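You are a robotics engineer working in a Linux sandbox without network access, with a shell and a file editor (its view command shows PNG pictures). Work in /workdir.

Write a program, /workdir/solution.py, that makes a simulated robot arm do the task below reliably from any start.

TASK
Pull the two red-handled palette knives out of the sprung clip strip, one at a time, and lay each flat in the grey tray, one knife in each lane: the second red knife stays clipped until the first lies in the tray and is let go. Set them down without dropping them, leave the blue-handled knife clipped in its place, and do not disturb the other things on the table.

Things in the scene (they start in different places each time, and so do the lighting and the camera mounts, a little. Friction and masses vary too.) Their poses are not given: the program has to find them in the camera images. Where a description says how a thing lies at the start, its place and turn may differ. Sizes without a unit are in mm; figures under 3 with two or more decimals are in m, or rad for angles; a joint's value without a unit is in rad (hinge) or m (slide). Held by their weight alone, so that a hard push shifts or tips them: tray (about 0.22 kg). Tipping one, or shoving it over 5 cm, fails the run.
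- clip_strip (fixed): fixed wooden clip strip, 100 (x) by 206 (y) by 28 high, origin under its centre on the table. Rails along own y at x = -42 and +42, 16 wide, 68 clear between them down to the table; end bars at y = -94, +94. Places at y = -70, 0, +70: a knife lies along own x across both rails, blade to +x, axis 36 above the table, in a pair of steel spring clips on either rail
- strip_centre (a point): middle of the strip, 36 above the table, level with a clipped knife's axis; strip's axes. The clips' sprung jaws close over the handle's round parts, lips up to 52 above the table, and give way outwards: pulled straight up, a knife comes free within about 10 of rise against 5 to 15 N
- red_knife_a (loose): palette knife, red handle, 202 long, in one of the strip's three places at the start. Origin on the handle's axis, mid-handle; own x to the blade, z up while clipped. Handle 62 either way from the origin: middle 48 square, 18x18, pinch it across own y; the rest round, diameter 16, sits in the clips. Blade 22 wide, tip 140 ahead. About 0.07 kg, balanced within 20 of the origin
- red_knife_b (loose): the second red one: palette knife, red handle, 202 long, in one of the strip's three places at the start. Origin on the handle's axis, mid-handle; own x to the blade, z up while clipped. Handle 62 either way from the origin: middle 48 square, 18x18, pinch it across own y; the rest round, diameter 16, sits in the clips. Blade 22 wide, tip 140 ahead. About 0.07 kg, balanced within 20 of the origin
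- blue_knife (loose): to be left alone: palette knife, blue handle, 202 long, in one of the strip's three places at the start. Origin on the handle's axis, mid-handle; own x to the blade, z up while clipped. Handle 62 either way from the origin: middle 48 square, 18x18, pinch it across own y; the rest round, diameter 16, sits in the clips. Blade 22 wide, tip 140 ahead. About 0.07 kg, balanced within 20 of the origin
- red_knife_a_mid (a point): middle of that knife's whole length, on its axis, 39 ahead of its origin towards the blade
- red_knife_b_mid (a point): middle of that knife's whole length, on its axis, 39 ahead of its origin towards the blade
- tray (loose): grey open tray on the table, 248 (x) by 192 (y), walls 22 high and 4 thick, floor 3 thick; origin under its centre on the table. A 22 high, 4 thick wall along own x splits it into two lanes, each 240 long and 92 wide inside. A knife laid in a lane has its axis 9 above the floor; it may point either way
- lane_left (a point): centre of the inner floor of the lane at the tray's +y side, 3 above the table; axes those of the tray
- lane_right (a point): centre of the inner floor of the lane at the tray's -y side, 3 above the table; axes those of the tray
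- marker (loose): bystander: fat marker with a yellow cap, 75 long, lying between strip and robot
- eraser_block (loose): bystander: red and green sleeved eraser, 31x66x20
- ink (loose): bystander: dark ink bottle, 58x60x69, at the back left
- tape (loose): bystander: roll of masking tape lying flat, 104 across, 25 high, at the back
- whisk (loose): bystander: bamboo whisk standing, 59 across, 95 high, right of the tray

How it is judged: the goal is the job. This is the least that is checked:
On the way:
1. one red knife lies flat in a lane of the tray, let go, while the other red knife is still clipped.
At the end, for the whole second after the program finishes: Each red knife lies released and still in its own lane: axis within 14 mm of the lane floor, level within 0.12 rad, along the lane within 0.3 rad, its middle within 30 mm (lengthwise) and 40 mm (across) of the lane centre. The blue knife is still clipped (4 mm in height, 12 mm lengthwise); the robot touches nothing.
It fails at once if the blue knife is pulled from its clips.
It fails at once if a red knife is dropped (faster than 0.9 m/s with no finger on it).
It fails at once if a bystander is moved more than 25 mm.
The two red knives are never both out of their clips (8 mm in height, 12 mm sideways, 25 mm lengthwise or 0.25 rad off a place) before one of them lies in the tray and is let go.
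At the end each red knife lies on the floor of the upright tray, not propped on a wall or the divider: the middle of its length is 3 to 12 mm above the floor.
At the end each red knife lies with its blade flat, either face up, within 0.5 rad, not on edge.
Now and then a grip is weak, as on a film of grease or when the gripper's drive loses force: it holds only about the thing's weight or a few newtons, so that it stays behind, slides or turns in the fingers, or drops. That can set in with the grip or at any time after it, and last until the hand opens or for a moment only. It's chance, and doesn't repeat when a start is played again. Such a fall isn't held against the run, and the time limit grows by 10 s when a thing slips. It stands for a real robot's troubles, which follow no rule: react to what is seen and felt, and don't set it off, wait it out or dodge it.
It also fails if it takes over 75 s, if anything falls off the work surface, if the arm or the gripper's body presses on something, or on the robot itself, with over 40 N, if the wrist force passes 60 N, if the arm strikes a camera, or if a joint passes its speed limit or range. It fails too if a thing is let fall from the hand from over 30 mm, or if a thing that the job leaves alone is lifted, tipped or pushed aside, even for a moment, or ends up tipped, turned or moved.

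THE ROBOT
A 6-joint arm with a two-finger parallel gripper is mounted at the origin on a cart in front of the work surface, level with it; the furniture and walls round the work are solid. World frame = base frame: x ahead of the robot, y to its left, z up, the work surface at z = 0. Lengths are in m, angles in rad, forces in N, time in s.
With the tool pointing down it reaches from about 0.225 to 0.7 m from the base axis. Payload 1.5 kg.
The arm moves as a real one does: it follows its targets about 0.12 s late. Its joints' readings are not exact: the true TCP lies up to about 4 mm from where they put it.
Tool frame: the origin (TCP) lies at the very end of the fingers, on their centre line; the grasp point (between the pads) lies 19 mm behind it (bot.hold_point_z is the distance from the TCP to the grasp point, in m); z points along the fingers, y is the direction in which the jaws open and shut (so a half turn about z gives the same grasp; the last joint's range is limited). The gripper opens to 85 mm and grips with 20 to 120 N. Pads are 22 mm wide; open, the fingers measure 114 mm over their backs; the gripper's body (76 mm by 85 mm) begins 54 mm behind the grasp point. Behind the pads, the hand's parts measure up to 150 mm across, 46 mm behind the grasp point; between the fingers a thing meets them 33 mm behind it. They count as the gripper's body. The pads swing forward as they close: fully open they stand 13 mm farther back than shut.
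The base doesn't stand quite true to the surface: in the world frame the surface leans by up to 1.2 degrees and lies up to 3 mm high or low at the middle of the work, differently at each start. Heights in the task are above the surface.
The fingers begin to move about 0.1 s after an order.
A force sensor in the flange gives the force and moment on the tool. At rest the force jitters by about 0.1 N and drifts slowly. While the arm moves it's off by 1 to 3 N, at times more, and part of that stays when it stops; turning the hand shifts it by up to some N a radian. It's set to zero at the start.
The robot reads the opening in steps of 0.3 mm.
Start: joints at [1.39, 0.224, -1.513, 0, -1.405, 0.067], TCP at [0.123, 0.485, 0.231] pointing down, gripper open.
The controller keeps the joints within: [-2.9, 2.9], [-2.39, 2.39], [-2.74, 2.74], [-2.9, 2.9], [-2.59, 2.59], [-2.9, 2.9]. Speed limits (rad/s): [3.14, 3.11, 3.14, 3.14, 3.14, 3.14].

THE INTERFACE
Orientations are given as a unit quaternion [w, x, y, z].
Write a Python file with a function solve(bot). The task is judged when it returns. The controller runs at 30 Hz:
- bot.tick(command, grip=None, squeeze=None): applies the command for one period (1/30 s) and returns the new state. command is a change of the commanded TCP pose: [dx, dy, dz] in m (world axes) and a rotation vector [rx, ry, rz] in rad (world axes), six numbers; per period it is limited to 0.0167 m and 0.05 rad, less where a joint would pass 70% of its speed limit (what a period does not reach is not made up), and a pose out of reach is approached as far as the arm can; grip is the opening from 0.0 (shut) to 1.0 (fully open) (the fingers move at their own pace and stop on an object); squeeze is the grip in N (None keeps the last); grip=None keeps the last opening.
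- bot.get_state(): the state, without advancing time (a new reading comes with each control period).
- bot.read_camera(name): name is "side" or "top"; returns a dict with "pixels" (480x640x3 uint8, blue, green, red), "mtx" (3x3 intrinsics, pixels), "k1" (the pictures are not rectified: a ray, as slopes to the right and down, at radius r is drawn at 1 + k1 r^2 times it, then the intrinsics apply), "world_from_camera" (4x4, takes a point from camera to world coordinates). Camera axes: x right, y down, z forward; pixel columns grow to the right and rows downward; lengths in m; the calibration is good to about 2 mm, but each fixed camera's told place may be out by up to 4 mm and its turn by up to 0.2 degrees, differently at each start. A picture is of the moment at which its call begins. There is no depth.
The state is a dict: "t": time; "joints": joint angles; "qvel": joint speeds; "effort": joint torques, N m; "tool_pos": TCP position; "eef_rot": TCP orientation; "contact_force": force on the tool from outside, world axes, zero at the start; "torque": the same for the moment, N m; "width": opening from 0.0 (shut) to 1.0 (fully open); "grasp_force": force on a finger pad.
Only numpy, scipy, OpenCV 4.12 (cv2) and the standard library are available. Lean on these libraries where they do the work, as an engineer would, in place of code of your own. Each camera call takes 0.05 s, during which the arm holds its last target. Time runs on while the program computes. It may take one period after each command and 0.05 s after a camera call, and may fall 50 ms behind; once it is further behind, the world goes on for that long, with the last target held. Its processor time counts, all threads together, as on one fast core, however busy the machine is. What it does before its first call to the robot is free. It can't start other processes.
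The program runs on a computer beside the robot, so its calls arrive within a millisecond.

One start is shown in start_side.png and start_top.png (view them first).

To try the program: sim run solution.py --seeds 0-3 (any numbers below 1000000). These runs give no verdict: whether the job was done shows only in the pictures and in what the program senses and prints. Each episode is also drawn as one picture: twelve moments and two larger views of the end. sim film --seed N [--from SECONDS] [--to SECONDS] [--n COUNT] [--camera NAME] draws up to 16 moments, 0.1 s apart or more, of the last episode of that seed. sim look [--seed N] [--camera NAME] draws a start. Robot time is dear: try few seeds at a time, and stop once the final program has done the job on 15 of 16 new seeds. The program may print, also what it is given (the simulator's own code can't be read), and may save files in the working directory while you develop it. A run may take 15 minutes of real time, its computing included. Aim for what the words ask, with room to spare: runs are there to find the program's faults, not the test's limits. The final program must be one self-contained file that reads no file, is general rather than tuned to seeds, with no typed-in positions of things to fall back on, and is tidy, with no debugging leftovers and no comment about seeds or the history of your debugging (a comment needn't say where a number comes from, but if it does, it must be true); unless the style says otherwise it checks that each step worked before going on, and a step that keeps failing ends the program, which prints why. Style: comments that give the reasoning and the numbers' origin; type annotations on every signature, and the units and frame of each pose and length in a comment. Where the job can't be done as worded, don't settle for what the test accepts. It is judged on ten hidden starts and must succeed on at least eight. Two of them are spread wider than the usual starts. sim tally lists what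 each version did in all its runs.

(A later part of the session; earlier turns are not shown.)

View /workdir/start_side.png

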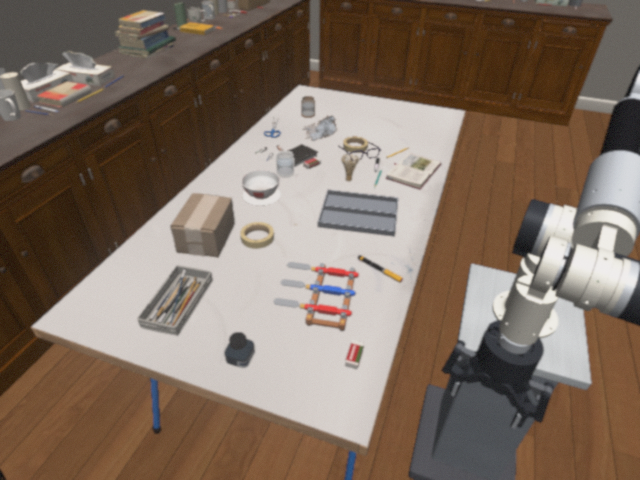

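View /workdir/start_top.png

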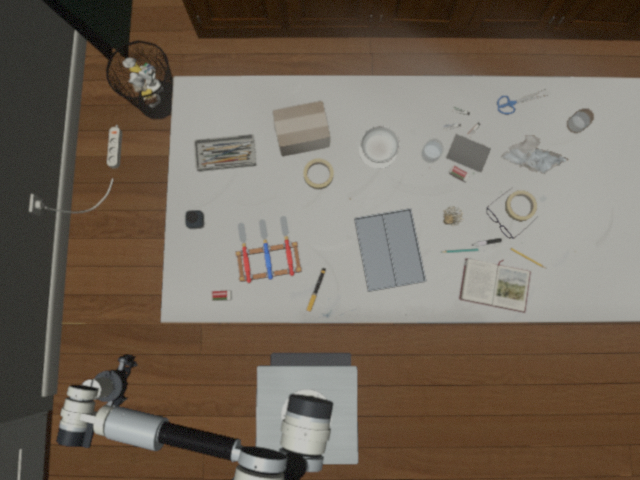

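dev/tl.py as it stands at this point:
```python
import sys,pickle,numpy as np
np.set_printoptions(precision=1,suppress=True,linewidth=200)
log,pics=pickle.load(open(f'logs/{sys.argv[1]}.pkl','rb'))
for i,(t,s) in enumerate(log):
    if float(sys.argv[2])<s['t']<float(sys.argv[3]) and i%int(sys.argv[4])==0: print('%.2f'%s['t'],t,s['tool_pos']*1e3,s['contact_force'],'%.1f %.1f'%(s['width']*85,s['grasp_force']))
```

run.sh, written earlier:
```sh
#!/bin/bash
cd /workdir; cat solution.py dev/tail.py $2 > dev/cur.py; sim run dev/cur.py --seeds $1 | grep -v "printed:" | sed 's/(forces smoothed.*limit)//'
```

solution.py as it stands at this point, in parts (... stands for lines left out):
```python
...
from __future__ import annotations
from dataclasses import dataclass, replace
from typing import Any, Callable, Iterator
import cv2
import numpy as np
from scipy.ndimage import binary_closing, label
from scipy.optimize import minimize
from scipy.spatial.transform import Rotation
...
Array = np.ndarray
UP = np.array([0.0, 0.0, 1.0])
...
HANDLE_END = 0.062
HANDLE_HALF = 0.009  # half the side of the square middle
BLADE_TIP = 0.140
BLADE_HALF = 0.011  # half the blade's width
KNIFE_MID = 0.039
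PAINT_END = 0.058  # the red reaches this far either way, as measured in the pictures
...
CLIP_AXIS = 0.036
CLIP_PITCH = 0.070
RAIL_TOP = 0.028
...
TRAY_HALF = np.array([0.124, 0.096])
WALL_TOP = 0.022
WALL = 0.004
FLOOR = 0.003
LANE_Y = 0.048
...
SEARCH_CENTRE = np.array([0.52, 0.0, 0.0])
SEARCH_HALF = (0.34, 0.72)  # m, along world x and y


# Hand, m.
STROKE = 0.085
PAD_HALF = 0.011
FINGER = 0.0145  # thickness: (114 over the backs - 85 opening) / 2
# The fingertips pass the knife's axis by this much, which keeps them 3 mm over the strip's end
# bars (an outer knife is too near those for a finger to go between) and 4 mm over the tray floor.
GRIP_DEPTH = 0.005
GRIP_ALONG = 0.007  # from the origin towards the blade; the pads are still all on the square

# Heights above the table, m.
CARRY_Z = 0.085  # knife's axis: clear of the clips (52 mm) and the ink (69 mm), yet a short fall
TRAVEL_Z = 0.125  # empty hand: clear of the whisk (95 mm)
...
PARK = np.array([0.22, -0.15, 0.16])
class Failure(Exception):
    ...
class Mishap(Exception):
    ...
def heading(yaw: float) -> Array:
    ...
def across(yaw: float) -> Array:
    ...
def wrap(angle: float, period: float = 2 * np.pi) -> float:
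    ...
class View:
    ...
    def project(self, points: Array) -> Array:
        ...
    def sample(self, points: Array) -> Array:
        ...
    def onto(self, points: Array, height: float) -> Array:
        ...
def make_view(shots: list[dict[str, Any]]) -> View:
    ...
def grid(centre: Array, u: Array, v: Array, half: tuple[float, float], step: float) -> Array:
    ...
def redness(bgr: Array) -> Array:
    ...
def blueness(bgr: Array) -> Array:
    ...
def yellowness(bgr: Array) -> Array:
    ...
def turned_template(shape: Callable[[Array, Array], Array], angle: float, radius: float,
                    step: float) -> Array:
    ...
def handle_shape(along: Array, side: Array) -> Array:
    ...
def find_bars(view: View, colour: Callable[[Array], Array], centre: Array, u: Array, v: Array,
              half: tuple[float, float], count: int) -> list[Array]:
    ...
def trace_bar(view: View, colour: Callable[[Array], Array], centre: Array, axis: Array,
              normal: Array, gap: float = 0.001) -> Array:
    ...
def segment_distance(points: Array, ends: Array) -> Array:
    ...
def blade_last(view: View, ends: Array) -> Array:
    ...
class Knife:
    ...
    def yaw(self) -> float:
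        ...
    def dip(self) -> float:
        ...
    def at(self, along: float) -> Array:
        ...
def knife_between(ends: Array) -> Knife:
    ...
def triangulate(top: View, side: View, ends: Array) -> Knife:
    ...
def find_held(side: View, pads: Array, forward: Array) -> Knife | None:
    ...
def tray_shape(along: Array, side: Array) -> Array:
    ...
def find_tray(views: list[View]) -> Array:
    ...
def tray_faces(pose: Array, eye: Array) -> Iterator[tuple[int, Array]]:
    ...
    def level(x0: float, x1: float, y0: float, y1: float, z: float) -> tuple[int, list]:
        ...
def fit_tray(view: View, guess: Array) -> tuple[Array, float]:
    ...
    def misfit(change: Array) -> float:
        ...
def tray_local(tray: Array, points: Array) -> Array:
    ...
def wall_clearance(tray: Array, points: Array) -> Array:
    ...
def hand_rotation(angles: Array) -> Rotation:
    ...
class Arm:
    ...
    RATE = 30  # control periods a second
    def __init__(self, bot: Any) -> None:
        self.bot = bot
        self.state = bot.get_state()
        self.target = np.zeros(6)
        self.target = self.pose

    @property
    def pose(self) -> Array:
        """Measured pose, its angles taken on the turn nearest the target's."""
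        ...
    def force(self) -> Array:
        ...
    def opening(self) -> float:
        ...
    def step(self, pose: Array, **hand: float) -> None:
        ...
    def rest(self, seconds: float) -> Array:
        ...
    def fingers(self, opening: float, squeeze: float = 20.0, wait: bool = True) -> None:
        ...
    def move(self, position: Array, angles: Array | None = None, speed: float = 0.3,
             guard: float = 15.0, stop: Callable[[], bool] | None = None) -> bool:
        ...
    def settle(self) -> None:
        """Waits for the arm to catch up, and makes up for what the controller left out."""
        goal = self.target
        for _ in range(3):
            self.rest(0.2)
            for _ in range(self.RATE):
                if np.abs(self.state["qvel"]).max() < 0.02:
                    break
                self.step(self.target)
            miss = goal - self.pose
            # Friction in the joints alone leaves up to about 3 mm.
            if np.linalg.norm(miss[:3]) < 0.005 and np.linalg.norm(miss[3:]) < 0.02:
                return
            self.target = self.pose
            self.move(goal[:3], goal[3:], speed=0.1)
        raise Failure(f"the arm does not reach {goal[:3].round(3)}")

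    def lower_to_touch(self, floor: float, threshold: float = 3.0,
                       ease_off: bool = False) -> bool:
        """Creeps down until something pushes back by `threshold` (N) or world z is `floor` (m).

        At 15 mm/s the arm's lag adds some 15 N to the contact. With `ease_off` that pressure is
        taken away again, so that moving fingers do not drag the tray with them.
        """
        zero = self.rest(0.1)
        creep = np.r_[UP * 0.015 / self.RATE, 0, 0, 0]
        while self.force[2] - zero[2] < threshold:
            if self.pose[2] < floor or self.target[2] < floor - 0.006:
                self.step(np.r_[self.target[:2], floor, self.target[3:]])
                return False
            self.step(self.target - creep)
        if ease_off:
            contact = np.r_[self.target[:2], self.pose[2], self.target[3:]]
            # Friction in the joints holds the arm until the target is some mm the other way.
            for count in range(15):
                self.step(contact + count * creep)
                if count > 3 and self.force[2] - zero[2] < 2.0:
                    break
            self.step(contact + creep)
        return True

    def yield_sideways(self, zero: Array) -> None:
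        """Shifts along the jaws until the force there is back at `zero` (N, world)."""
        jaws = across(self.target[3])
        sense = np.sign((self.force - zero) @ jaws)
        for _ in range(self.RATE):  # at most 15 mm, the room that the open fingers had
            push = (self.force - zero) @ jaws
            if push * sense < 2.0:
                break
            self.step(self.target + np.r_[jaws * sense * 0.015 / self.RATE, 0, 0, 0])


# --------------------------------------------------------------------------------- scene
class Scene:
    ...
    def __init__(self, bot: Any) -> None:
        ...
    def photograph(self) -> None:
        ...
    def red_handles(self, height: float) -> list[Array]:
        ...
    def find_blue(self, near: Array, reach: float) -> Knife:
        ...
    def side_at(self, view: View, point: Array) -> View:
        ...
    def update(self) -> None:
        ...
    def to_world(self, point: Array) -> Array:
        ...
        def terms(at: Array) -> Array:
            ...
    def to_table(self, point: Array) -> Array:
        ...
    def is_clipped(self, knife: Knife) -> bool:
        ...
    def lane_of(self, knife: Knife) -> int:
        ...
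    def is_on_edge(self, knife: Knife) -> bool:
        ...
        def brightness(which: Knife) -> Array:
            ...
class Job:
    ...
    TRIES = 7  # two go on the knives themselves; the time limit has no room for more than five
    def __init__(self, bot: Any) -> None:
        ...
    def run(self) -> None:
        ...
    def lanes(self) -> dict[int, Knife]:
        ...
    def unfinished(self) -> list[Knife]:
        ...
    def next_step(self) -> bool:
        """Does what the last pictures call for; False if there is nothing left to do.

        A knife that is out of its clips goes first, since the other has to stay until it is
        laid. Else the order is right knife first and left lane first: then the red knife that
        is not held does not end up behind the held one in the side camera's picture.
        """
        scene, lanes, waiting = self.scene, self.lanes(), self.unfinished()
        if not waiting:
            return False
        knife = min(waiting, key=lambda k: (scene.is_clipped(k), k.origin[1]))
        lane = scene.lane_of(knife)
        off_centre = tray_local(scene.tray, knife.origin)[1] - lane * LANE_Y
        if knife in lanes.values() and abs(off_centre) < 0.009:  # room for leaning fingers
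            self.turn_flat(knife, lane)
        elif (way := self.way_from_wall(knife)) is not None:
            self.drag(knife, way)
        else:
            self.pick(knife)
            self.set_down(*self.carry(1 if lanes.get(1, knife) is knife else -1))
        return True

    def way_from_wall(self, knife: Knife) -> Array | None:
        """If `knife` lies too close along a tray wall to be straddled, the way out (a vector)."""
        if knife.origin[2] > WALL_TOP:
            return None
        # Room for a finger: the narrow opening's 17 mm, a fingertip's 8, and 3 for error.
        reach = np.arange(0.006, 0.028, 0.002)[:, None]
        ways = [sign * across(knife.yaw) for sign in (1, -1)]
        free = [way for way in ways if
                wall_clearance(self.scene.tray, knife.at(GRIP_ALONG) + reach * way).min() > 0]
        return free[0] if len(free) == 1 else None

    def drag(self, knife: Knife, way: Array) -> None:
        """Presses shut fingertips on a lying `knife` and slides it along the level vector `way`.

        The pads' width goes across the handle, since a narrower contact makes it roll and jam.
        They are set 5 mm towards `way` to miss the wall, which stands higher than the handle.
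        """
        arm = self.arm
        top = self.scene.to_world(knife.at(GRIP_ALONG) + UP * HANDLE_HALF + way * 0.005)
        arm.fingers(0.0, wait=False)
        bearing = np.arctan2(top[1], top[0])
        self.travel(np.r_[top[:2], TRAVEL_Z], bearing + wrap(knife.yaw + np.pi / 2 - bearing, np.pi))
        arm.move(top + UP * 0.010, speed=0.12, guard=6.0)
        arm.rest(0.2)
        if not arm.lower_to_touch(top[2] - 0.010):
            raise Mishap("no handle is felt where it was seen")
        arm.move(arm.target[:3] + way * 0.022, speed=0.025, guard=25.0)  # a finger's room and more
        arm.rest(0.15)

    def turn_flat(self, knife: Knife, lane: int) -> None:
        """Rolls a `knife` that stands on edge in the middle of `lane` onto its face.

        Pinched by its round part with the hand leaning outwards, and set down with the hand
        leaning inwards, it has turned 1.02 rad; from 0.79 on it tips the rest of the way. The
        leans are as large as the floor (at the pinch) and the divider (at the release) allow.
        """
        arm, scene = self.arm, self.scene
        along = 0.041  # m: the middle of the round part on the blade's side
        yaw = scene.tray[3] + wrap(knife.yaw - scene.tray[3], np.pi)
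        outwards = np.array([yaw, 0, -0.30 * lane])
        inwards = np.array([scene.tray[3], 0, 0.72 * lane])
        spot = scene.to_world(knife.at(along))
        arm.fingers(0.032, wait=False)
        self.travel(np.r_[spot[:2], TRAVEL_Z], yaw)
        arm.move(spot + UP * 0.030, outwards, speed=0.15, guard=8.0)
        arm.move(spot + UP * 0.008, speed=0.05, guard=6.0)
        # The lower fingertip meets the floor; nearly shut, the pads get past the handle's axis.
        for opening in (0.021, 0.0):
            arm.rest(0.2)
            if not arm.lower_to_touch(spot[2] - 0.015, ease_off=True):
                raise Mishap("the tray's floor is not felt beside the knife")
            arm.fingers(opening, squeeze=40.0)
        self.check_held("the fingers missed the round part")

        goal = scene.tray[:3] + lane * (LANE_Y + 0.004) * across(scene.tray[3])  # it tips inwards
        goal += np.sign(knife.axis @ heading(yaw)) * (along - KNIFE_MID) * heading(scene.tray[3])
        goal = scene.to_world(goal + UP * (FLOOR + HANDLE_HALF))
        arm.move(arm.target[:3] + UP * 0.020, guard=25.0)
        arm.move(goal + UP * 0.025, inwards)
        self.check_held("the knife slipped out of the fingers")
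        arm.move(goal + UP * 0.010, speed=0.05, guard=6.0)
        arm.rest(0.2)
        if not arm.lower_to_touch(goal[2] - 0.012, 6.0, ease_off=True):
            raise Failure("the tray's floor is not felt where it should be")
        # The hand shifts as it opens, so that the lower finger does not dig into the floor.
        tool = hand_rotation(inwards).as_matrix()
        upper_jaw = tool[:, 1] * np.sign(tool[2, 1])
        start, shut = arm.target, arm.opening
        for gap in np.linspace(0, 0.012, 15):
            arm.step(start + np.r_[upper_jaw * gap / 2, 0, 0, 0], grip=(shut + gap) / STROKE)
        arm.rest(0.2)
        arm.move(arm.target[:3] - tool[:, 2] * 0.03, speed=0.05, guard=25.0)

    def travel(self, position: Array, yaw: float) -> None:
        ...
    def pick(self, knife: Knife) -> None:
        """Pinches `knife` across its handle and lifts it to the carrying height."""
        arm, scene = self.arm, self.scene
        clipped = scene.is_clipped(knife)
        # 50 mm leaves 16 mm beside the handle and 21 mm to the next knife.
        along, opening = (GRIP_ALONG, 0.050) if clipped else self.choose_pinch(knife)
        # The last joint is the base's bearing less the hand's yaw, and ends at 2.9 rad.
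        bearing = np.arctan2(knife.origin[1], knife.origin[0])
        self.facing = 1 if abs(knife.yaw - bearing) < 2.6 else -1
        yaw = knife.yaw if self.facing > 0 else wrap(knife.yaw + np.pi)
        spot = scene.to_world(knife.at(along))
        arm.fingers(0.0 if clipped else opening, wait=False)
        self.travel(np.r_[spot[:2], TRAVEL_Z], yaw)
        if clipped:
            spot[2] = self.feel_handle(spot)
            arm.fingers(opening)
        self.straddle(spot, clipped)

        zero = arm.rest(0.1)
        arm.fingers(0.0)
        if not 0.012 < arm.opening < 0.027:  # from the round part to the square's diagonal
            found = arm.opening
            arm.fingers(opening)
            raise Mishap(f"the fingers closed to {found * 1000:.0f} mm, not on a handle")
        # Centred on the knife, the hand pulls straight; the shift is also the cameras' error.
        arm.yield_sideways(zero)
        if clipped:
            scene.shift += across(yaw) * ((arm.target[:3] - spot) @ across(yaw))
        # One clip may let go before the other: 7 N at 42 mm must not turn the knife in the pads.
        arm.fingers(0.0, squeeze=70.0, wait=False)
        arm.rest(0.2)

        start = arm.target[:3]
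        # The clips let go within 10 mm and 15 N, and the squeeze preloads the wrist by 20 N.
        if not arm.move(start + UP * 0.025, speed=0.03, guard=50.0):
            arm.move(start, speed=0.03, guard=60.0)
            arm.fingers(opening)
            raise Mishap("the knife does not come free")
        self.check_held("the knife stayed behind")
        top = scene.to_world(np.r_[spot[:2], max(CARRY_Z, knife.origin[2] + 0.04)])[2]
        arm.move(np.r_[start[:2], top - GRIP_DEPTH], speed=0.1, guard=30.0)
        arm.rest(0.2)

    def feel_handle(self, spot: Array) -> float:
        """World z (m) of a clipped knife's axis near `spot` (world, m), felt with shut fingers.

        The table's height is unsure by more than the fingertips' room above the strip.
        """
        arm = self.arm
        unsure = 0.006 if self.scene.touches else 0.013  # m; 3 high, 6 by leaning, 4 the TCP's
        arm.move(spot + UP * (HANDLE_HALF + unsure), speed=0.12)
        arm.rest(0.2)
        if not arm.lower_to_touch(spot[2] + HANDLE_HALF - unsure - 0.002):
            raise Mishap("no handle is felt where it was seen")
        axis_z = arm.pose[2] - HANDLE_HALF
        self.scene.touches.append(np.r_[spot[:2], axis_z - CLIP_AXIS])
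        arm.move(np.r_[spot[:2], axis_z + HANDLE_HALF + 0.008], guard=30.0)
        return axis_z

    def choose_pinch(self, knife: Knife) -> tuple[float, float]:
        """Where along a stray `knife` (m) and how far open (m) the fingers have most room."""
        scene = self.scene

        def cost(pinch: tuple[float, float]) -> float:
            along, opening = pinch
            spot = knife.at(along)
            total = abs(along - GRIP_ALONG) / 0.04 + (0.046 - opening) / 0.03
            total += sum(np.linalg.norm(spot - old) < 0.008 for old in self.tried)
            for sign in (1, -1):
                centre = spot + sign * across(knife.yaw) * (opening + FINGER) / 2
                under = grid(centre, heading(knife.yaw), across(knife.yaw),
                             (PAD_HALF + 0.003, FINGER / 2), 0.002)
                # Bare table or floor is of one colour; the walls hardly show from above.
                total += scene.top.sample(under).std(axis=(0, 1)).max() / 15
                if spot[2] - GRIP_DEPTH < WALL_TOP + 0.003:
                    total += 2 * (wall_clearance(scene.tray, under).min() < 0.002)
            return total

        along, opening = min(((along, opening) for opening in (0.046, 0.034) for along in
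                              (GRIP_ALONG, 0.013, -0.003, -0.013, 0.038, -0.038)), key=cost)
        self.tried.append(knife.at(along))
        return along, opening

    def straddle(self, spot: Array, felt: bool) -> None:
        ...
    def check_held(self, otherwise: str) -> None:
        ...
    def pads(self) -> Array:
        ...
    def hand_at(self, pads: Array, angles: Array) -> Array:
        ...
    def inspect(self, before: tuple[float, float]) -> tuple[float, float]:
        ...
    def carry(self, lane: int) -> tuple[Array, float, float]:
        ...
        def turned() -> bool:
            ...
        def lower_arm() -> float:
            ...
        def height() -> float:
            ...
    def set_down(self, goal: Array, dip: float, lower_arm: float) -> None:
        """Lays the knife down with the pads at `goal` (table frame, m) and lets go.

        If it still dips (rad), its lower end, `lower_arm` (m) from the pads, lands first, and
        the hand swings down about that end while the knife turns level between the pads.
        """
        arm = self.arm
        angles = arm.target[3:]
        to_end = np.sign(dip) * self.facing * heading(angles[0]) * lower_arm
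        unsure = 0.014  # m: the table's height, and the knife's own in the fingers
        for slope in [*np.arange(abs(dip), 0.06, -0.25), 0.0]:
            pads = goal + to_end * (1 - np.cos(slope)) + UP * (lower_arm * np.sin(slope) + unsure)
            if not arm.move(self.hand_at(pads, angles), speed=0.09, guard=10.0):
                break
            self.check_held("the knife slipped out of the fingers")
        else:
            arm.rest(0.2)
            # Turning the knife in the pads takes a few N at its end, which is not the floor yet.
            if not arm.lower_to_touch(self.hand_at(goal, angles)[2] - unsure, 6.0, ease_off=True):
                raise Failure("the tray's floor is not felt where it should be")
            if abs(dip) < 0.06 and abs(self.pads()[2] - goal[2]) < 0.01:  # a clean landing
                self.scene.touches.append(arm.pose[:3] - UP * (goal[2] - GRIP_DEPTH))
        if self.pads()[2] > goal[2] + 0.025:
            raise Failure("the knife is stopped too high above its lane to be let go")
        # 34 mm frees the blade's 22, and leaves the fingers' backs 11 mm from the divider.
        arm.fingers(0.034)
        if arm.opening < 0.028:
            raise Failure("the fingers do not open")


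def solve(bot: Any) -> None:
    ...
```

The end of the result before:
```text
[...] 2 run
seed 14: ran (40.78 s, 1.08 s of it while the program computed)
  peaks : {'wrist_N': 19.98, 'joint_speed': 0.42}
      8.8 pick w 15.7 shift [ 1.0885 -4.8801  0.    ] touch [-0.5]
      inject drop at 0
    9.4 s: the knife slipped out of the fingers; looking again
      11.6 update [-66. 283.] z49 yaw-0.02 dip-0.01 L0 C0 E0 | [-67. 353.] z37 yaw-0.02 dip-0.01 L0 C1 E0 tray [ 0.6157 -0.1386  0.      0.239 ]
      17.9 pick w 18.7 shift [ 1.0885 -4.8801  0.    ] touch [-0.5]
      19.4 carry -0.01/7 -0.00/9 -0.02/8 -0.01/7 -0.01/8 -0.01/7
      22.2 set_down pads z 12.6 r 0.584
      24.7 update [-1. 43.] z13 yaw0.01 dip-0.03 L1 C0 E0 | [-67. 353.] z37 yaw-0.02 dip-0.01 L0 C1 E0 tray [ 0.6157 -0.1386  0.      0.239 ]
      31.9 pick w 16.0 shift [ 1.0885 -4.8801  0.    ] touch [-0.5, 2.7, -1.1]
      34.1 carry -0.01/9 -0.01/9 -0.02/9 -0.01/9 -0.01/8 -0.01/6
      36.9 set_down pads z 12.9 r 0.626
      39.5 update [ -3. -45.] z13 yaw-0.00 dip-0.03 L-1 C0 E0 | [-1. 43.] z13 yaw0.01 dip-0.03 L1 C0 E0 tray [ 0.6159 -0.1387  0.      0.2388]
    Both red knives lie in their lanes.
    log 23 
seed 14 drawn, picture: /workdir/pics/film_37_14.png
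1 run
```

```bash
cd /workdir; python3 dev/tl.py 22 17.8 19.4 2; echo; python3 dev/tl.py 22 42.3 43.8 2; echo; python3 dev/tl.py 22 49.6 50.5 2;echo; python3 dev/tl.py 21 17.9 19.5 2; echo;python3 dev/tl.py 23 21.2 22.3 1;echo; python3 dev/tl.py 22 6.1 7.9 2;echo; python3 dev/tl.py 23 6.1 7.4 2
```

```text
17.84 drag [ 456.5 -129.6   30.3] [  3.9 -10.   -0.6] 0.0 0.0
17.91 drag [ 456.6 -129.6   29.6] [  4.1 -10.4   0.1] 0.0 0.0
17.98 drag [ 456.8 -129.8   29.6] [ 3.8 -9.9  0.6] 0.0 0.0
18.04 drag [ 456.7 -129.9   29.6] [  3.7 -10.2   0.2] 0.0 0.0
18.11 drag [ 456.6 -129.9   29.4] [  3.8 -10.1   0.5] 0.0 0.0
18.18 drag [ 456.7 -129.9   29.3] [ 4.  -9.7  0.3] 0.0 0.0
18.24 drag [ 456.8 -129.9   28.7] [ 4.2 -9.8  1. ] 0.0 0.0
18.31 drag [ 456.7 -129.9   27.6] [ 4.  -9.9  0.8] 0.0 0.0
18.38 drag [ 456.5 -129.9   26.4] [ 3.8 -9.6  0. ] 0.0 0.0
18.44 drag [ 456.4 -129.8   25.2] [ 3.7 -9.9  0.8] 0.0 0.0
18.51 drag [ 456.3 -129.8   24.1] [ 3.8 -9.9  0.5] 0.0 0.0
18.57 drag [ 456.3 -129.8   23.1] [ 3.6 -9.4  0.5] 0.0 0.0
18.64 drag [ 456.3 -129.8   22.1] [ 3.5 -9.6  0.1] 0.0 0.0
18.71 drag [ 456.3 -129.8   21.1] [ 4.1 -9.8  0.6] 0.0 0.0
18.77 drag [ 456.4 -129.9   20.6] [ 0.5 -6.4 21.4] 0.0 10.5
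18.84 drag [ 456.4 -129.8   20.6] [ 0.3 -7.2 21.6] 0.0 10.4
18.91 drag [ 456.4 -129.8   20.6] [-0.4 -8.9 19.8] 0.0 9.6
18.98 drag [ 456.6 -129.7   20.6] [ -0.6 -10.9  17.1] 0.0 8.3
19.04 drag [ 456.9 -129.1   20.6] [ -1.  -13.6  24.7] 0.0 12.1
19.11 drag [ 457.2 -128.3   20.5] [ -1.2 -15.9  29.6] 0.0 14.7
19.18 drag [ 457.6 -127.    20.5] [ -1.4 -17.5  36.3] 0.0 18.1
19.24 drag [ 457.9 -125.8   20.5] [ -1.  -15.8  33.8] 0.0 16.9
19.31 drag [ 457.8 -126.    20.5] [ -0.5 -10.2  32.5] 0.0 16.4
19.38  [ 457.8 -126.    20.5] [ 0.2 -7.6 32.7] 0.0 16.2

42.33 drag [ 461.6 -116.2   30.2] [ 3.6 -9.8  0.1] 0.0 0.0
42.40 drag [ 461.8 -116.2   29.9] [ 3.9 -9.5  0.4] 0.0 0.0
42.47 drag [ 461.7 -116.3   29. ] [  4.1 -10.    0.2] 0.0 0.0
42.53 drag [ 461.5 -116.2   27.8] [ 4.  -9.9 -0. ] 0.0 0.0
42.60 drag [ 461.4 -116.2   26.6] [ 3.9 -9.7  0.6] 0.0 0.0
42.67 drag [ 461.3 -116.2   25.4] [  3.7 -10.1   0.4] 0.0 0.0
42.73 drag [ 461.3 -116.2   24.4] [ 4.2 -9.4  0.3] 0.0 0.0
42.80 drag [ 461.2 -116.2   23.3] [ 4.1 -9.8  0.2] 0.0 0.0
42.87 drag [ 461.2 -116.2   22.3] [  3.9 -10.3   0.8] 0.0 0.0
42.93 drag [ 461.2 -116.2   21.3] [ 4.1 -9.9  0.1] 0.0 0.0
43.00 drag [ 461.3 -116.2   20.6] [ 1.5 -7.8 15.1] 0.0 7.3
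43.07 drag [ 461.3 -116.2   20.5] [ 0.5 -7.9 21.6] 0.0 10.6
43.13 drag [ 461.3 -116.2   20.5] [-0.3 -9.5 20.5] 0.0 10.0
43.20 drag [ 461.3 -116.1   20.5] [ -1.4 -12.2  18.3] 0.0 9.0
43.27 drag [ 462.  -115.5   20.5] [ -0.7 -13.   19.3] 0.0 9.7
43.33 drag [ 462.3 -114.8   20.5] [ -1.4 -15.2  25.9] 0.0 12.5
43.40 drag [ 462.6 -113.6   20.4] [ -1.1 -16.8  30.7] 0.0 15.3
43.47 drag [ 462.9 -112.1   20.3] [ -1.1 -18.1  37.2] 0.0 18.5
43.53 drag [ 463.2 -110.2   20.3] [ -0.5 -18.   37.2] 0.0 18.4
43.60 drag [ 463.3 -109.7   20.3] [  0.  -12.9  31.6] 0.0 15.8
43.67 drag [ 463.3 -109.8   20.4] [ 0.6 -8.8 31.1] 0.0 15.5
43.73  [ 463.3 -109.8   20.4] [ 0.8 -7.  31.1] 0.0 15.4

49.64 pick [ 463.9 -114.9   26.7] [ 6.3 -2.3  0.3] 46.0 0.0
49.71 pick [ 464.  -114.9   26.6] [ 6.4 -2.5  0.4] 46.0 0.0
49.77 pick [ 464.1 -115.    26. ] [ 6.2 -2.   1. ] 46.0 0.0
49.84 pick [ 464.  -114.9   24.9] [ 6.2 -2.2  0.3] 46.0 0.0
49.91 pick [ 463.8 -114.9   23.7] [ 5.8 -2.6  0.1] 46.0 0.0
49.98 pick [ 463.6 -114.9   22.5] [ 5.6 -2.5  0.1] 46.0 0.0
50.04 pick [ 463.6 -114.9   21.4] [ 5.7 -1.8  0.7] 46.0 0.3
50.11 pick [ 463.6 -114.9   20.4] [ 6.3 -1.8  0.8] 46.0 0.4
50.17 pick [ 463.6 -114.9   19.4] [ 6.2 -1.8  0.5] 46.0 0.3
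50.24 pick [ 463.6 -114.8   18.4] [ 6.2 -1.7  0.5] 46.0 0.3
50.31 pick [ 463.6 -114.8   17.4] [ 5.9 -1.3  0.6] 46.0 0.4
50.38 pick [ 463.6 -114.8   16.3] [ 6.4 -1.8  0.8] 46.0 0.3
50.44  [ 463.6 -114.9   15.9] [ 3.3 -0.8 18.7] 46.0 9.4

17.94 drag [ 549.  -129.2   29.9] [-2.  -2.   0.3] 0.0 0.0
18.01 drag [ 548.9 -129.4   28.7] [-1.1 -2.3  0.3] 0.0 0.0
18.07 drag [ 548.8 -129.4   27.5] [-1.7 -1.6  0.5] 0.0 0.0
18.14 drag [ 548.8 -129.4   26.4] [-2.  -2.3  0.3] 0.0 0.0
18.21 drag [ 548.8 -129.4   25.4] [-1.9 -1.5  0.6] 0.0 0.0
18.27 drag [ 548.8 -129.4   24.4] [-1.8 -1.9  0.5] 0.0 0.0
18.34 drag [ 548.8 -129.4   23.4] [-2.1 -2.   0.4] 0.0 0.0
18.41 drag [ 548.8 -129.4   23.1] [-4.3 -0.5 16.6] 0.0 8.0
18.48 drag [ 548.8 -129.4   23.1] [-4.7 -1.4 16.3] 0.0 7.9
18.54 drag [ 548.9 -129.4   23.1] [-6.2 -2.4 15.3] 0.0 7.5
18.61 drag [ 549.5 -129.    23.1] [-5.2 -3.8 14.9] 0.0 7.2
18.68 drag [ 549.7 -128.6   23. ] [-5.4 -6.1 22. ] 0.0 10.7
18.74 drag [ 549.9 -127.8   23. ] [-5.  -7.1 27.9] 0.0 13.8
18.81 drag [ 550.1 -126.7   22.9] [-5.3 -9.9 34.7] 0.0 17.2
18.88 drag [ 550.4 -124.8   22.9] [-4.6 -9.  32.3] 0.0 16.0
18.94 drag [ 550.6 -122.5   22.9] [-3.1 -9.1 30.9] 0.0 15.5
19.01 drag [ 550.7 -120.    22.8] [-2.2 -8.9 30.6] 0.0 15.1
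19.07 drag [ 550.7 -117.7   22.8] [-1.8 -9.  30.4] 0.0 14.9
19.14 drag [ 550.6 -115.5   22.8] [-1.5 -8.7 29.4] 0.0 14.7
19.21 drag [ 550.6 -113.7   22.8] [-1.1 -8.4 29.2] 0.0 14.6
19.27 drag [ 550.5 -112.3   22.8] [-0.7 -8.4 29.2] 0.0 14.5
19.34 drag [ 550.4 -111.5   22.8] [-1.3 -8.6 29.7] 0.0 14.5
19.41 drag [ 550.4 -111.2   22.8] [-1.2 -8.7 29.4] 0.0 14.5
19.48  [ 550.4 -111.1   22.8] [-1.2 -8.  28.3] 0.0 13.9

21.22 set_down [ 575.5 -107.1   10.2] [-0.4  0.9 -0.6] 18.7 68.3
21.25 set_down [ 575.5 -107.1    9.7] [-0.3  0.7 -0.4] 18.7 68.3
21.28 set_down [ 575.6 -107.1    9.3] [-1.4  0.9  4.9] 18.7 68.5
21.32 set_down [ 575.6 -107.1    9.2] [-1.3  0.8 10.7] 18.7 68.4
21.35 set_down [ 575.7 -107.1    9.1] [-2.3  1.1 13.3] 18.7 68.4
21.38 set_down [ 575.7 -107.1    9.1] [-2.4  0.9 12.7] 18.7 68.4
21.42 set_down [ 575.7 -107.1    9.1] [-2.3  0.9 12.8] 18.7 68.4
21.45 set_down [ 575.7 -107.1    9.1] [-2.2  1.  12.9] 18.7 68.4
21.48 set_down [ 575.7 -107.1    9.1] [-2.6  1.  12.7] 18.7 68.4
21.52 set_down [ 575.7 -107.1    9.1] [-2.4  1.  12.7] 18.7 68.4
21.55 set_down [ 575.7 -107.1    9.1] [-2.4  1.3 13. ] 18.7 68.4
21.58 set_down [ 575.7 -107.1    9.1] [-2.4  1.2 12.9] 18.7 68.4
21.62 set_down [ 575.7 -107.1    9.1] [-2.5  1.2 12.8] 18.7 68.4
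21.65 set_down [ 575.7 -107.1    9.1] [-2.2  1.2 13. ] 18.7 68.4
21.68 set_down [ 575.6 -107.1    9.1] [-0.8  0.6  9. ] 18.7 68.1
21.72 set_down [ 575.6 -107.1    9.3] [0.2 0.6 5.4] 18.7 68.2
21.75 set_down [ 575.5 -107.1    9.4] [1.1 0.9 2.3] 18.7 68.2
21.78 set_down [ 575.3 -107.1    9.5] [0.6 0.9 0.7] 18.7 68.3
21.82 set_down [ 574.8 -107.     9.7] [ 0.1  1.  -1. ] 18.7 68.3
21.85 set_down [ 574.6 -107.    10. ] [-0.3  0.6  0.1] 18.7 68.3
21.88 set_down [ 574.5 -107.     9.9] [-0.4  0.3 -1. ] 18.7 68.3
21.92 set_down [ 574.5 -107.     9.9] [-0.   0.2 -0.5] 18.7 68.3
21.95 set_down [ 574.5 -107.     9.9] [ 0.   0.6 -0.4] 22.1 1.4
21.98 set_down [ 574.5 -107.    10. ] [0.1 0.3 0.1] 26.9 0.0
22.02 set_down [ 574.6 -107.    10. ] [-0.2  0.6  0.2] 32.0 0.0
22.05 set_down [ 574.5 -107.     9.9] [-0.1  0.6 -0.2] 33.7 0.0
22.08 set_down [ 574.6 -107.    10. ] [-0.3  0.6 -0.2] 34.0 0.0
22.12 set_down [ 574.5 -107.     9.9] [0.  0.5 0. ] 34.0 0.0
22.15 set_down [ 574.5 -107.    10. ] [-0.1  0.7 -0.1] 34.0 0.0
22.18 set_down [ 574.5 -107.     9.9] [-0.2  0.7 -0.2] 34.0 0.0
22.22 set_down [ 574.5 -107.     9.9] [-0.4  0.5 -0.1] 34.0 0.0
22.25  [ 574.6 -107.     9.9] [-0.6  0.4  0.2] 34.0 0.0
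22.28  [ 574.8 -107.    10. ] [-0.1  0.4  0.1] 34.0 0.0

6.15 pick [636.4 127.1  51.3] [ 6.2 -2.2  1.6] 50.0 0.0
6.22 pick [635.7 126.9  46.3] [ 6.4 -2.7  1.1] 50.0 0.0
6.28 pick [634.6 126.6  41.4] [ 5.5 -1.8  0.7] 50.0 0.0
6.35 pick [633.8 126.4  37.7] [ 6.  -2.5  0.1] 50.0 0.0
6.42 pick [633.4 126.4  35.5] [ 5.8 -2.4  0.3] 50.0 0.0
6.48 pick [633.4 126.3  34.7] [ 5.9 -2.5  0.2] 50.0 0.0
6.55 pick [633.4 126.4  34.6] [ 6.2 -2.8  0.6] 50.0 0.0
6.62 pick [633.4 126.4  34.5] [ 5.9 -2.5  0.7] 50.0 0.0
6.68 pick [633.4 126.3  34.4] [ 6.  -2.8  0.1] 50.0 0.0
6.75 pick [633.3 126.3  34.4] [ 6.1 -2.5  0.6] 50.0 0.0
6.82 pick [633.3 126.3  34.3] [ 6.1 -2.4  0.3] 41.9 0.0
6.88 pick [633.2 126.5  34.3] [ 6.2 -2.4  0.1] 32.0 0.0
6.95 pick [633.2 127.9  34.3] [5.  6.4 6. ] 21.8 4.2
7.02 pick [633.3 128.4  34.3] [ 4.5  3.3 13.4] 17.4 23.3
7.08 pick [633.3 128.4  34.3] [ 3.9  4.3 14. ] 17.4 23.5
7.15 pick [633.3 128.4  34.3] [ 4.3  4.  14.1] 17.4 23.5
7.22 pick [633.3 128.4  34.3] [ 4.   4.2 14.6] 17.4 23.5
7.28 pick [633.3 128.4  34.3] [ 4.   4.1 14.5] 17.4 23.4
7.35 pick [633.3 128.4  34.3] [ 4.1  4.2 13.9] 17.4 23.4
7.42 pick [633.3 128.4  34.3] [ 4.3  4.2 14.2] 17.4 23.4
7.48 pick [633.3 128.5  34.3] [ 5.5  0.6 13.9] 17.4 23.3
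7.55 pick [633.3 128.7  34.3] [ 7.  -0.8 12.6] 17.4 23.3
7.62 pick [633.3 129.3  34.5] [ 7.5 -1.3 17. ] 16.0 72.1
7.68 pick [633.3 129.8  34.5] [ 7.8 -1.7 13. ] 16.0 71.6
7.75 pick [633.3 130.   34.5] [ 5.2 -2.2 16.5] 16.0 71.9
7.82 pick [633.3 130.   34.5] [ 5.2 -2.5 17.4] 16.0 72.0
7.88 pick [633.3 130.   34.5] [ 5.2 -2.3 17.1] 16.0 72.0

6.13 pick [451.1 113.9  32.3] [-0.3  0.8  0.1] 50.0 0.0
6.20 pick [451.  113.8  31.6] [0. 1. 0.] 50.0 0.0
6.27 pick [451.1 113.9  31.5] [-0.2  1.2  0.1] 50.0 0.0
6.33 pick [451.1 113.9  31.4] [-0.1  1.   0.3] 50.0 0.0
6.40 pick [451.  113.8  31.3] [-0.   0.8  0.3] 50.0 0.0
6.47 pick [450.9 113.8  31.3] [-0.2  0.5  0.1] 50.0 0.0
6.53 pick [451.  113.6  31.3] [-0.1  0.9  0.4] 41.9 0.0
6.60 pick [450.9 113.6  31.2] [-0.5  0.6 -0.1] 32.0 0.0
6.67 pick [451.2 112.9  31.3] [ 1.2 -6.5  5.3] 21.8 3.6
6.73 pick [451.7 112.1  31.5] [ 1.2 -3.2  8.9] 17.4 23.5
6.80 pick [451.7 112.1  31.5] [ 1.3 -3.5  9.2] 17.4 23.5
6.87 pick [451.7 112.1  31.5] [ 1.  -3.1  9.1] 17.4 23.5
6.93 pick [451.5 112.   31.4] [-0.1 -3.3 -0.2] 17.4 22.5
7.00 pick [451.6 111.7  31.4] [ 0.2 -2.  -0. ] 17.7 5.0
7.07 pick [451.7 111.1  31.4] [-0.1 -2.3 -0.4] 17.7 4.5
7.13 pick [452.  110.3  31.4] [-0.1 -1.4  0.3] 17.7 4.4
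7.20 pick [452.  109.7  31.3] [ 0.3 -0.9  0.2] 17.7 4.4
7.27 pick [452.  109.4  31.3] [-0.6  0.5  0.2] 17.7 4.4
7.33 pick [452.  109.1  31.2] [-0.4  1.   0.5] 17.7 4.4
```

```bash
cd /workdir; python3 - <<'E'
s=open('solution.py').read()
def R(a,b):
    global s
    assert a in s,a
    s=s.replace(a,b)
R('''        self.target = self.pose

    @property
    def pose''','''        self.target = self.pose
        self.contact = self.target[:3]  # TCP (world, m) at the last touch

    @property
    def pose''')
R('''        if ease_off:
            contact = np.r_[self.target[:2], self.pose[2], self.target[3:]]
''','''        self.contact = self.pose[:3]
        if ease_off:
            contact = np.r_[self.target[:2], self.contact[2], self.target[3:]]
''')
R("append(arm.pose[:3] - UP","append(arm.contact - UP")
R("axis_z = arm.pose[2] - HANDLE_HALF","axis_z = arm.contact[2] - HANDLE_HALF")
R('''            self.step(self.target + np.r_[jaws * sense * 0.015 / self.RATE, 0, 0, 0])
''','''            self.step(self.target + np.r_[jaws * sense * 0.015 / self.RATE, 0, 0, 0])
        lead = (self.target - self.pose)[:3] @ jaws
        self.step(self.target - np.r_[jaws * lead, 0, 0, 0])  # or the arm would run on by its lag
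''')
R('''        # Centred on the knife, the hand pulls straight; the shift is also the cameras' error.
        arm.yield_sideways(zero)
        if clipped:
            scene.shift += across(yaw) * ((arm.target[:3] - spot) @ across(yaw))
''','''        arm.yield_sideways(zero)  # centred on the knife, the hand pulls straight
''')
R('''        start = arm.target[:3]
        # The clips''','''        start = arm.target[:3]
        if clipped:  # how far the hand had to give is the cameras' error
            scene.shift += across(yaw) * ((arm.pose[:3] - spot) @ across(yaw))
        # The clips''')
a=s.index("    def way_from_wall");b=s.index("    def turn_flat")
s=s[:a]+'''    def way_from_wall(self, knife: Knife) -> Array | None:
        """The level shift (m) that `knife` needs if it lies too near a wall to be straddled."""
        if knife.origin[2] > WALL_TOP:
            return None
        reach = np.arange(0.006, NARROW / 2 + FINGER + 0.004, 0.001)  # 4 mm for error
        ways = np.array([1, -1])[:, None] * across(knife.yaw)
        walled = wall_clearance(self.scene.tray, knife.at(GRIP_ALONG)
                                + reach[:, None] * ways[:, None]) < 0
        if walled.any(axis=1).sum() != 1:
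            return None
        near, first = np.argwhere(walled)[0]
        return -ways[near] * (reach[-1] + 0.010 - reach[first])  # the knife lags by some mm

    def drag(self, knife: Knife, shift: Array) -> None:
        """Presses shut fingertips on a lying `knife` and slides it by the level `shift` (m).

        The pads' width goes across the handle, since a narrower contact makes it roll. They are
        set 5 mm along `shift` to miss the wall, which stands higher than the handle.
        """
        arm, distance = self.arm, np.linalg.norm(shift)
        top = self.scene.to_world(knife.at(GRIP_ALONG) + UP * HANDLE_HALF
                                  + shift / distance * 0.005)
        bearing = np.arctan2(top[1], top[0])
        arm.fingers(0.0, wait=False)
        self.travel(np.r_[top[:2], TRAVEL_Z],
                    bearing + wrap(knife.yaw + np.pi / 2 - bearing, np.pi))
        arm.move(top + UP * 0.010, speed=0.12, guard=6.0)
        zero = arm.rest(0.2)
        if not arm.lower_to_touch(top[2] - 0.010):
            raise Mishap("no handle is felt where it was seen")
        arm.step(np.r_[arm.target[:2], arm.contact[2], arm.target[3:]])
        count = int(distance / 0.02 * arm.RATE) + 1  # at 20 mm/s
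        for _ in range(count):
            # Keeps to 10 N; 0.3 mm/s for each N off is slow enough for the arm's lag.
            rise = 0.0003 * ((arm.force - zero)[2] - 10.0) / arm.RATE
            arm.step(arm.target + np.r_[shift / count + UP * rise, 0, 0, 0])
            if np.linalg.norm(arm.force - zero) > 40.0:
                raise Mishap("the knife does not slide")
        arm.rest(0.15)

'''+s[b:]
R("# The fingertips pass","NARROW = 0.032  # the least opening that clears a handle with the cameras' error\n# The fingertips pass")
R("for opening in (0.046, 0.034)","for opening in (0.046, NARROW)")
R("arm.fingers(0.032, wait=False)","arm.fingers(NARROW, wait=False)")
R("total += 2 * (wall_clearance(scene.tray, under).min() < 0.002)","total += 6 * np.mean(wall_clearance(scene.tray, under).min(0) < 0.004)")
R("(PAD_HALF + 0.003, FINGER / 2), 0.002)","(PAD_HALF + 0.003, FINGER / 2), 0.001)")
R("elif (way := self.way_from_wall(knife)) is not None:\n            self.drag(knife, way)","elif (shift := self.way_from_wall(knife)) is not None:\n            self.drag(knife, shift)")
open('solution.py','w').write(s)
E
cat > dev/inj_edge.py <<'E'

# second knife: lay it, then turn it over once (flat -> on edge) so that the program must turn it back
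_next=Job.next_step;DONE=[]
def nxt(self):
    r=_next(self)
    if not r and not DONE:
        DONE.append(1);self.turn_flat(self.lanes()[-1],-1);return True
    return r
Job.next_step=nxt
E
dev/run.sh 20 dev/inj_wall.py; dev/run.sh 22-23 dev/inj_edge.py
```

```text
seed 20: ran (53.65 s, 1.37 s of it while the program computed)
  peaks : {'wrist_N': 34.96, 'joint_speed': 0.44}
      9.2 pick w 16.0 shift [-0.0587  3.2814  0.    ] touch [2.4]
    12.2 s: injected; looking again
      14.5 update [168. 448.] z35 yaw0.04 dip-0.01 L0 C1 E0 | [  0. 109.] z10 yaw0.06 dip-0.03 L0 C0 E0 tray [ 0.4872 -0.2479  0.     -0.0181]
      20.5 drag done
      23.7 update [168. 448.] z35 yaw0.04 dip-0.01 L0 C1 E0 | [ -2. 140.] z9 yaw0.06 dip-0.00 L0 C0 E0 tray [ 0.4872 -0.2479  0.     -0.0181]
      30.8 pick w 16.3 shift [-0.0587  3.2814  0.    ] touch [2.4]
      31.8 carry -0.01/11 -0.02/12 -0.01/10
      34.7 set_down pads z 12.6 r 0.499
      37.0 update [ 2. 41.] z12 yaw-0.01 dip-0.00 L1 C0 E0 | [169. 448.] z35 yaw0.03 dip-0.01 L0 C1 E0 tray [ 0.4872 -0.248   0.     -0.0172]
      44.7 pick w 16.0 shift [-0.1    5.617  0.   ] touch [2.4, 0.2, 1.7]
      47.4 carry -0.00/19 -0.00/19 -0.00/16 -0.01/14 -0.00/19 -0.01/10 -0.01/8 -0.01/7
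      49.9 set_down pads z 14.7 r 0.537
      52.3 update [ 1. 41.] z12 yaw-0.00 dip-0.03 L1 C0 E0 | [ -2. -47.] z13 yaw0.00 dip-0.01 L-1 C0 E0 tray [ 0.4872 -0.248   0.     -0.0172]
    Both red knives lie in their lanes.
    log 24 
seed 20 drawn, picture: /workdir/pics/film_38_20.png
1 run
seed 22: ran (62.18 s, 1.39 s of it while the program computed)
  peaks : {'wrist_N': 21.91, 'joint_speed': 0.48}
      8.8 pick w 16.0 shift [-0.167   1.8076  0.    ] touch [0.3]
      10.3 carry 0.01/7 -0.00/7 0.01/8 -0.02/8 -0.02/8
      12.8 set_down pads z 13.6 r 0.643
      15.6 update [-227.  272.] z38 yaw0.27 dip-0.00 L0 C1 E0 | [ 1. 42.] z14 yaw-0.00 dip0.01 L1 C0 E0 tray [ 0.6633 -0.1072  0.     -0.1854]
      23.1 pick w 16.0 shift [-0.2867  3.1451  0.    ] touch [0.3, 7.8, 0.0]
      25.1 carry 0.02/7 0.02/8 -0.00/8 0.01/7 0.00/8 0.01/8
      28.5 set_down pads z 11.0 r 0.640
      31.2 update [ -1. -47.] z16 yaw-0.00 dip0.01 L-1 C0 E0 | [ 1. 42.] z14 yaw-0.00 dip0.01 L1 C0 E0 tray [ 0.6633 -0.1072  0.     -0.1854]
      43.3 turn_flat done
      46.1 update [ 0. 42.] z15 yaw-0.00 dip0.03 L1 C0 E0 | [  1. -58.] z16 yaw-0.21 dip0.01 L-1 C0 E1 tray [ 0.6633 -0.1072  0.     -0.1854]
      58.1 turn_flat done
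      60.8 update [  1. -58.] z16 yaw-0.23 dip0.04 L-1 C0 E0 | [ 0. 42.] z14 yaw0.00 dip0.01 L1 C0 E0 tray [ 0.663  -0.1074  0.     -0.1954]
    Both red knives lie in their lanes.
    log 26 
seed 23: ran (59.03 s, 1.46 s of it while the program computed)
  peaks : {'wrist_N': 24.1, 'joint_speed': 0.44}
      8.9 pick w 16.0 shift [0.3826 1.5864 0.    ] touch [3.7]
      10.3 carry -0.01/14 -0.02/13 -0.02/13 -0.01/12 -0.01/11
      12.9 set_down pads z 12.9 r 0.564
      15.3 update [ 1. 43.] z13 yaw-0.01 dip0.01 L1 C0 E0 | [-90. 416.] z36 yaw0.06 dip-0.00 L0 C1 E0 tray [ 0.5372 -0.2623  0.     -0.2958]
      22.6 pick w 15.7 shift [0.4776 1.9833 0.    ] touch [3.7, 7.8, 2.9]
      25.0 carry 0.03/14 0.03/14 -0.01/13 -0.02/11 -0.02/10 -0.01/8 -0.01/8
      27.9 set_down pads z 13.7 r 0.575
      30.3 update [ 1. 43.] z13 yaw-0.01 dip0.01 L1 C0 E0 | [ -2. -47.] z13 yaw-0.01 dip0.03 L-1 C0 E0 tray [ 0.5372 -0.2623  0.     -0.2958]
      41.6 turn_flat done
      44.0 update [ -0. -58.] z14 yaw-0.20 dip0.01 L-1 C0 E1 | [ 1. 43.] z14 yaw-0.01 dip-0.00 L1 C0 E0 tray [ 0.5372 -0.2623  0.     -0.2958]
      55.2 turn_flat done
      57.7 update [  0. -58.] z13 yaw-0.25 dip0.03 L-1 C0 E0 | [ 1. 42.] z13 yaw-0.01 dip0.01 L1 C0 E0 tray [ 0.5372 -0.2623  0.     -0.2958]
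    Both red knives lie in their lanes.
    log 25 
seed 22 drawn, picture: /workdir/pics/film_40_22.png
seed 23 drawn, picture: /workdir/pics/film_40_23.png
2 run
```

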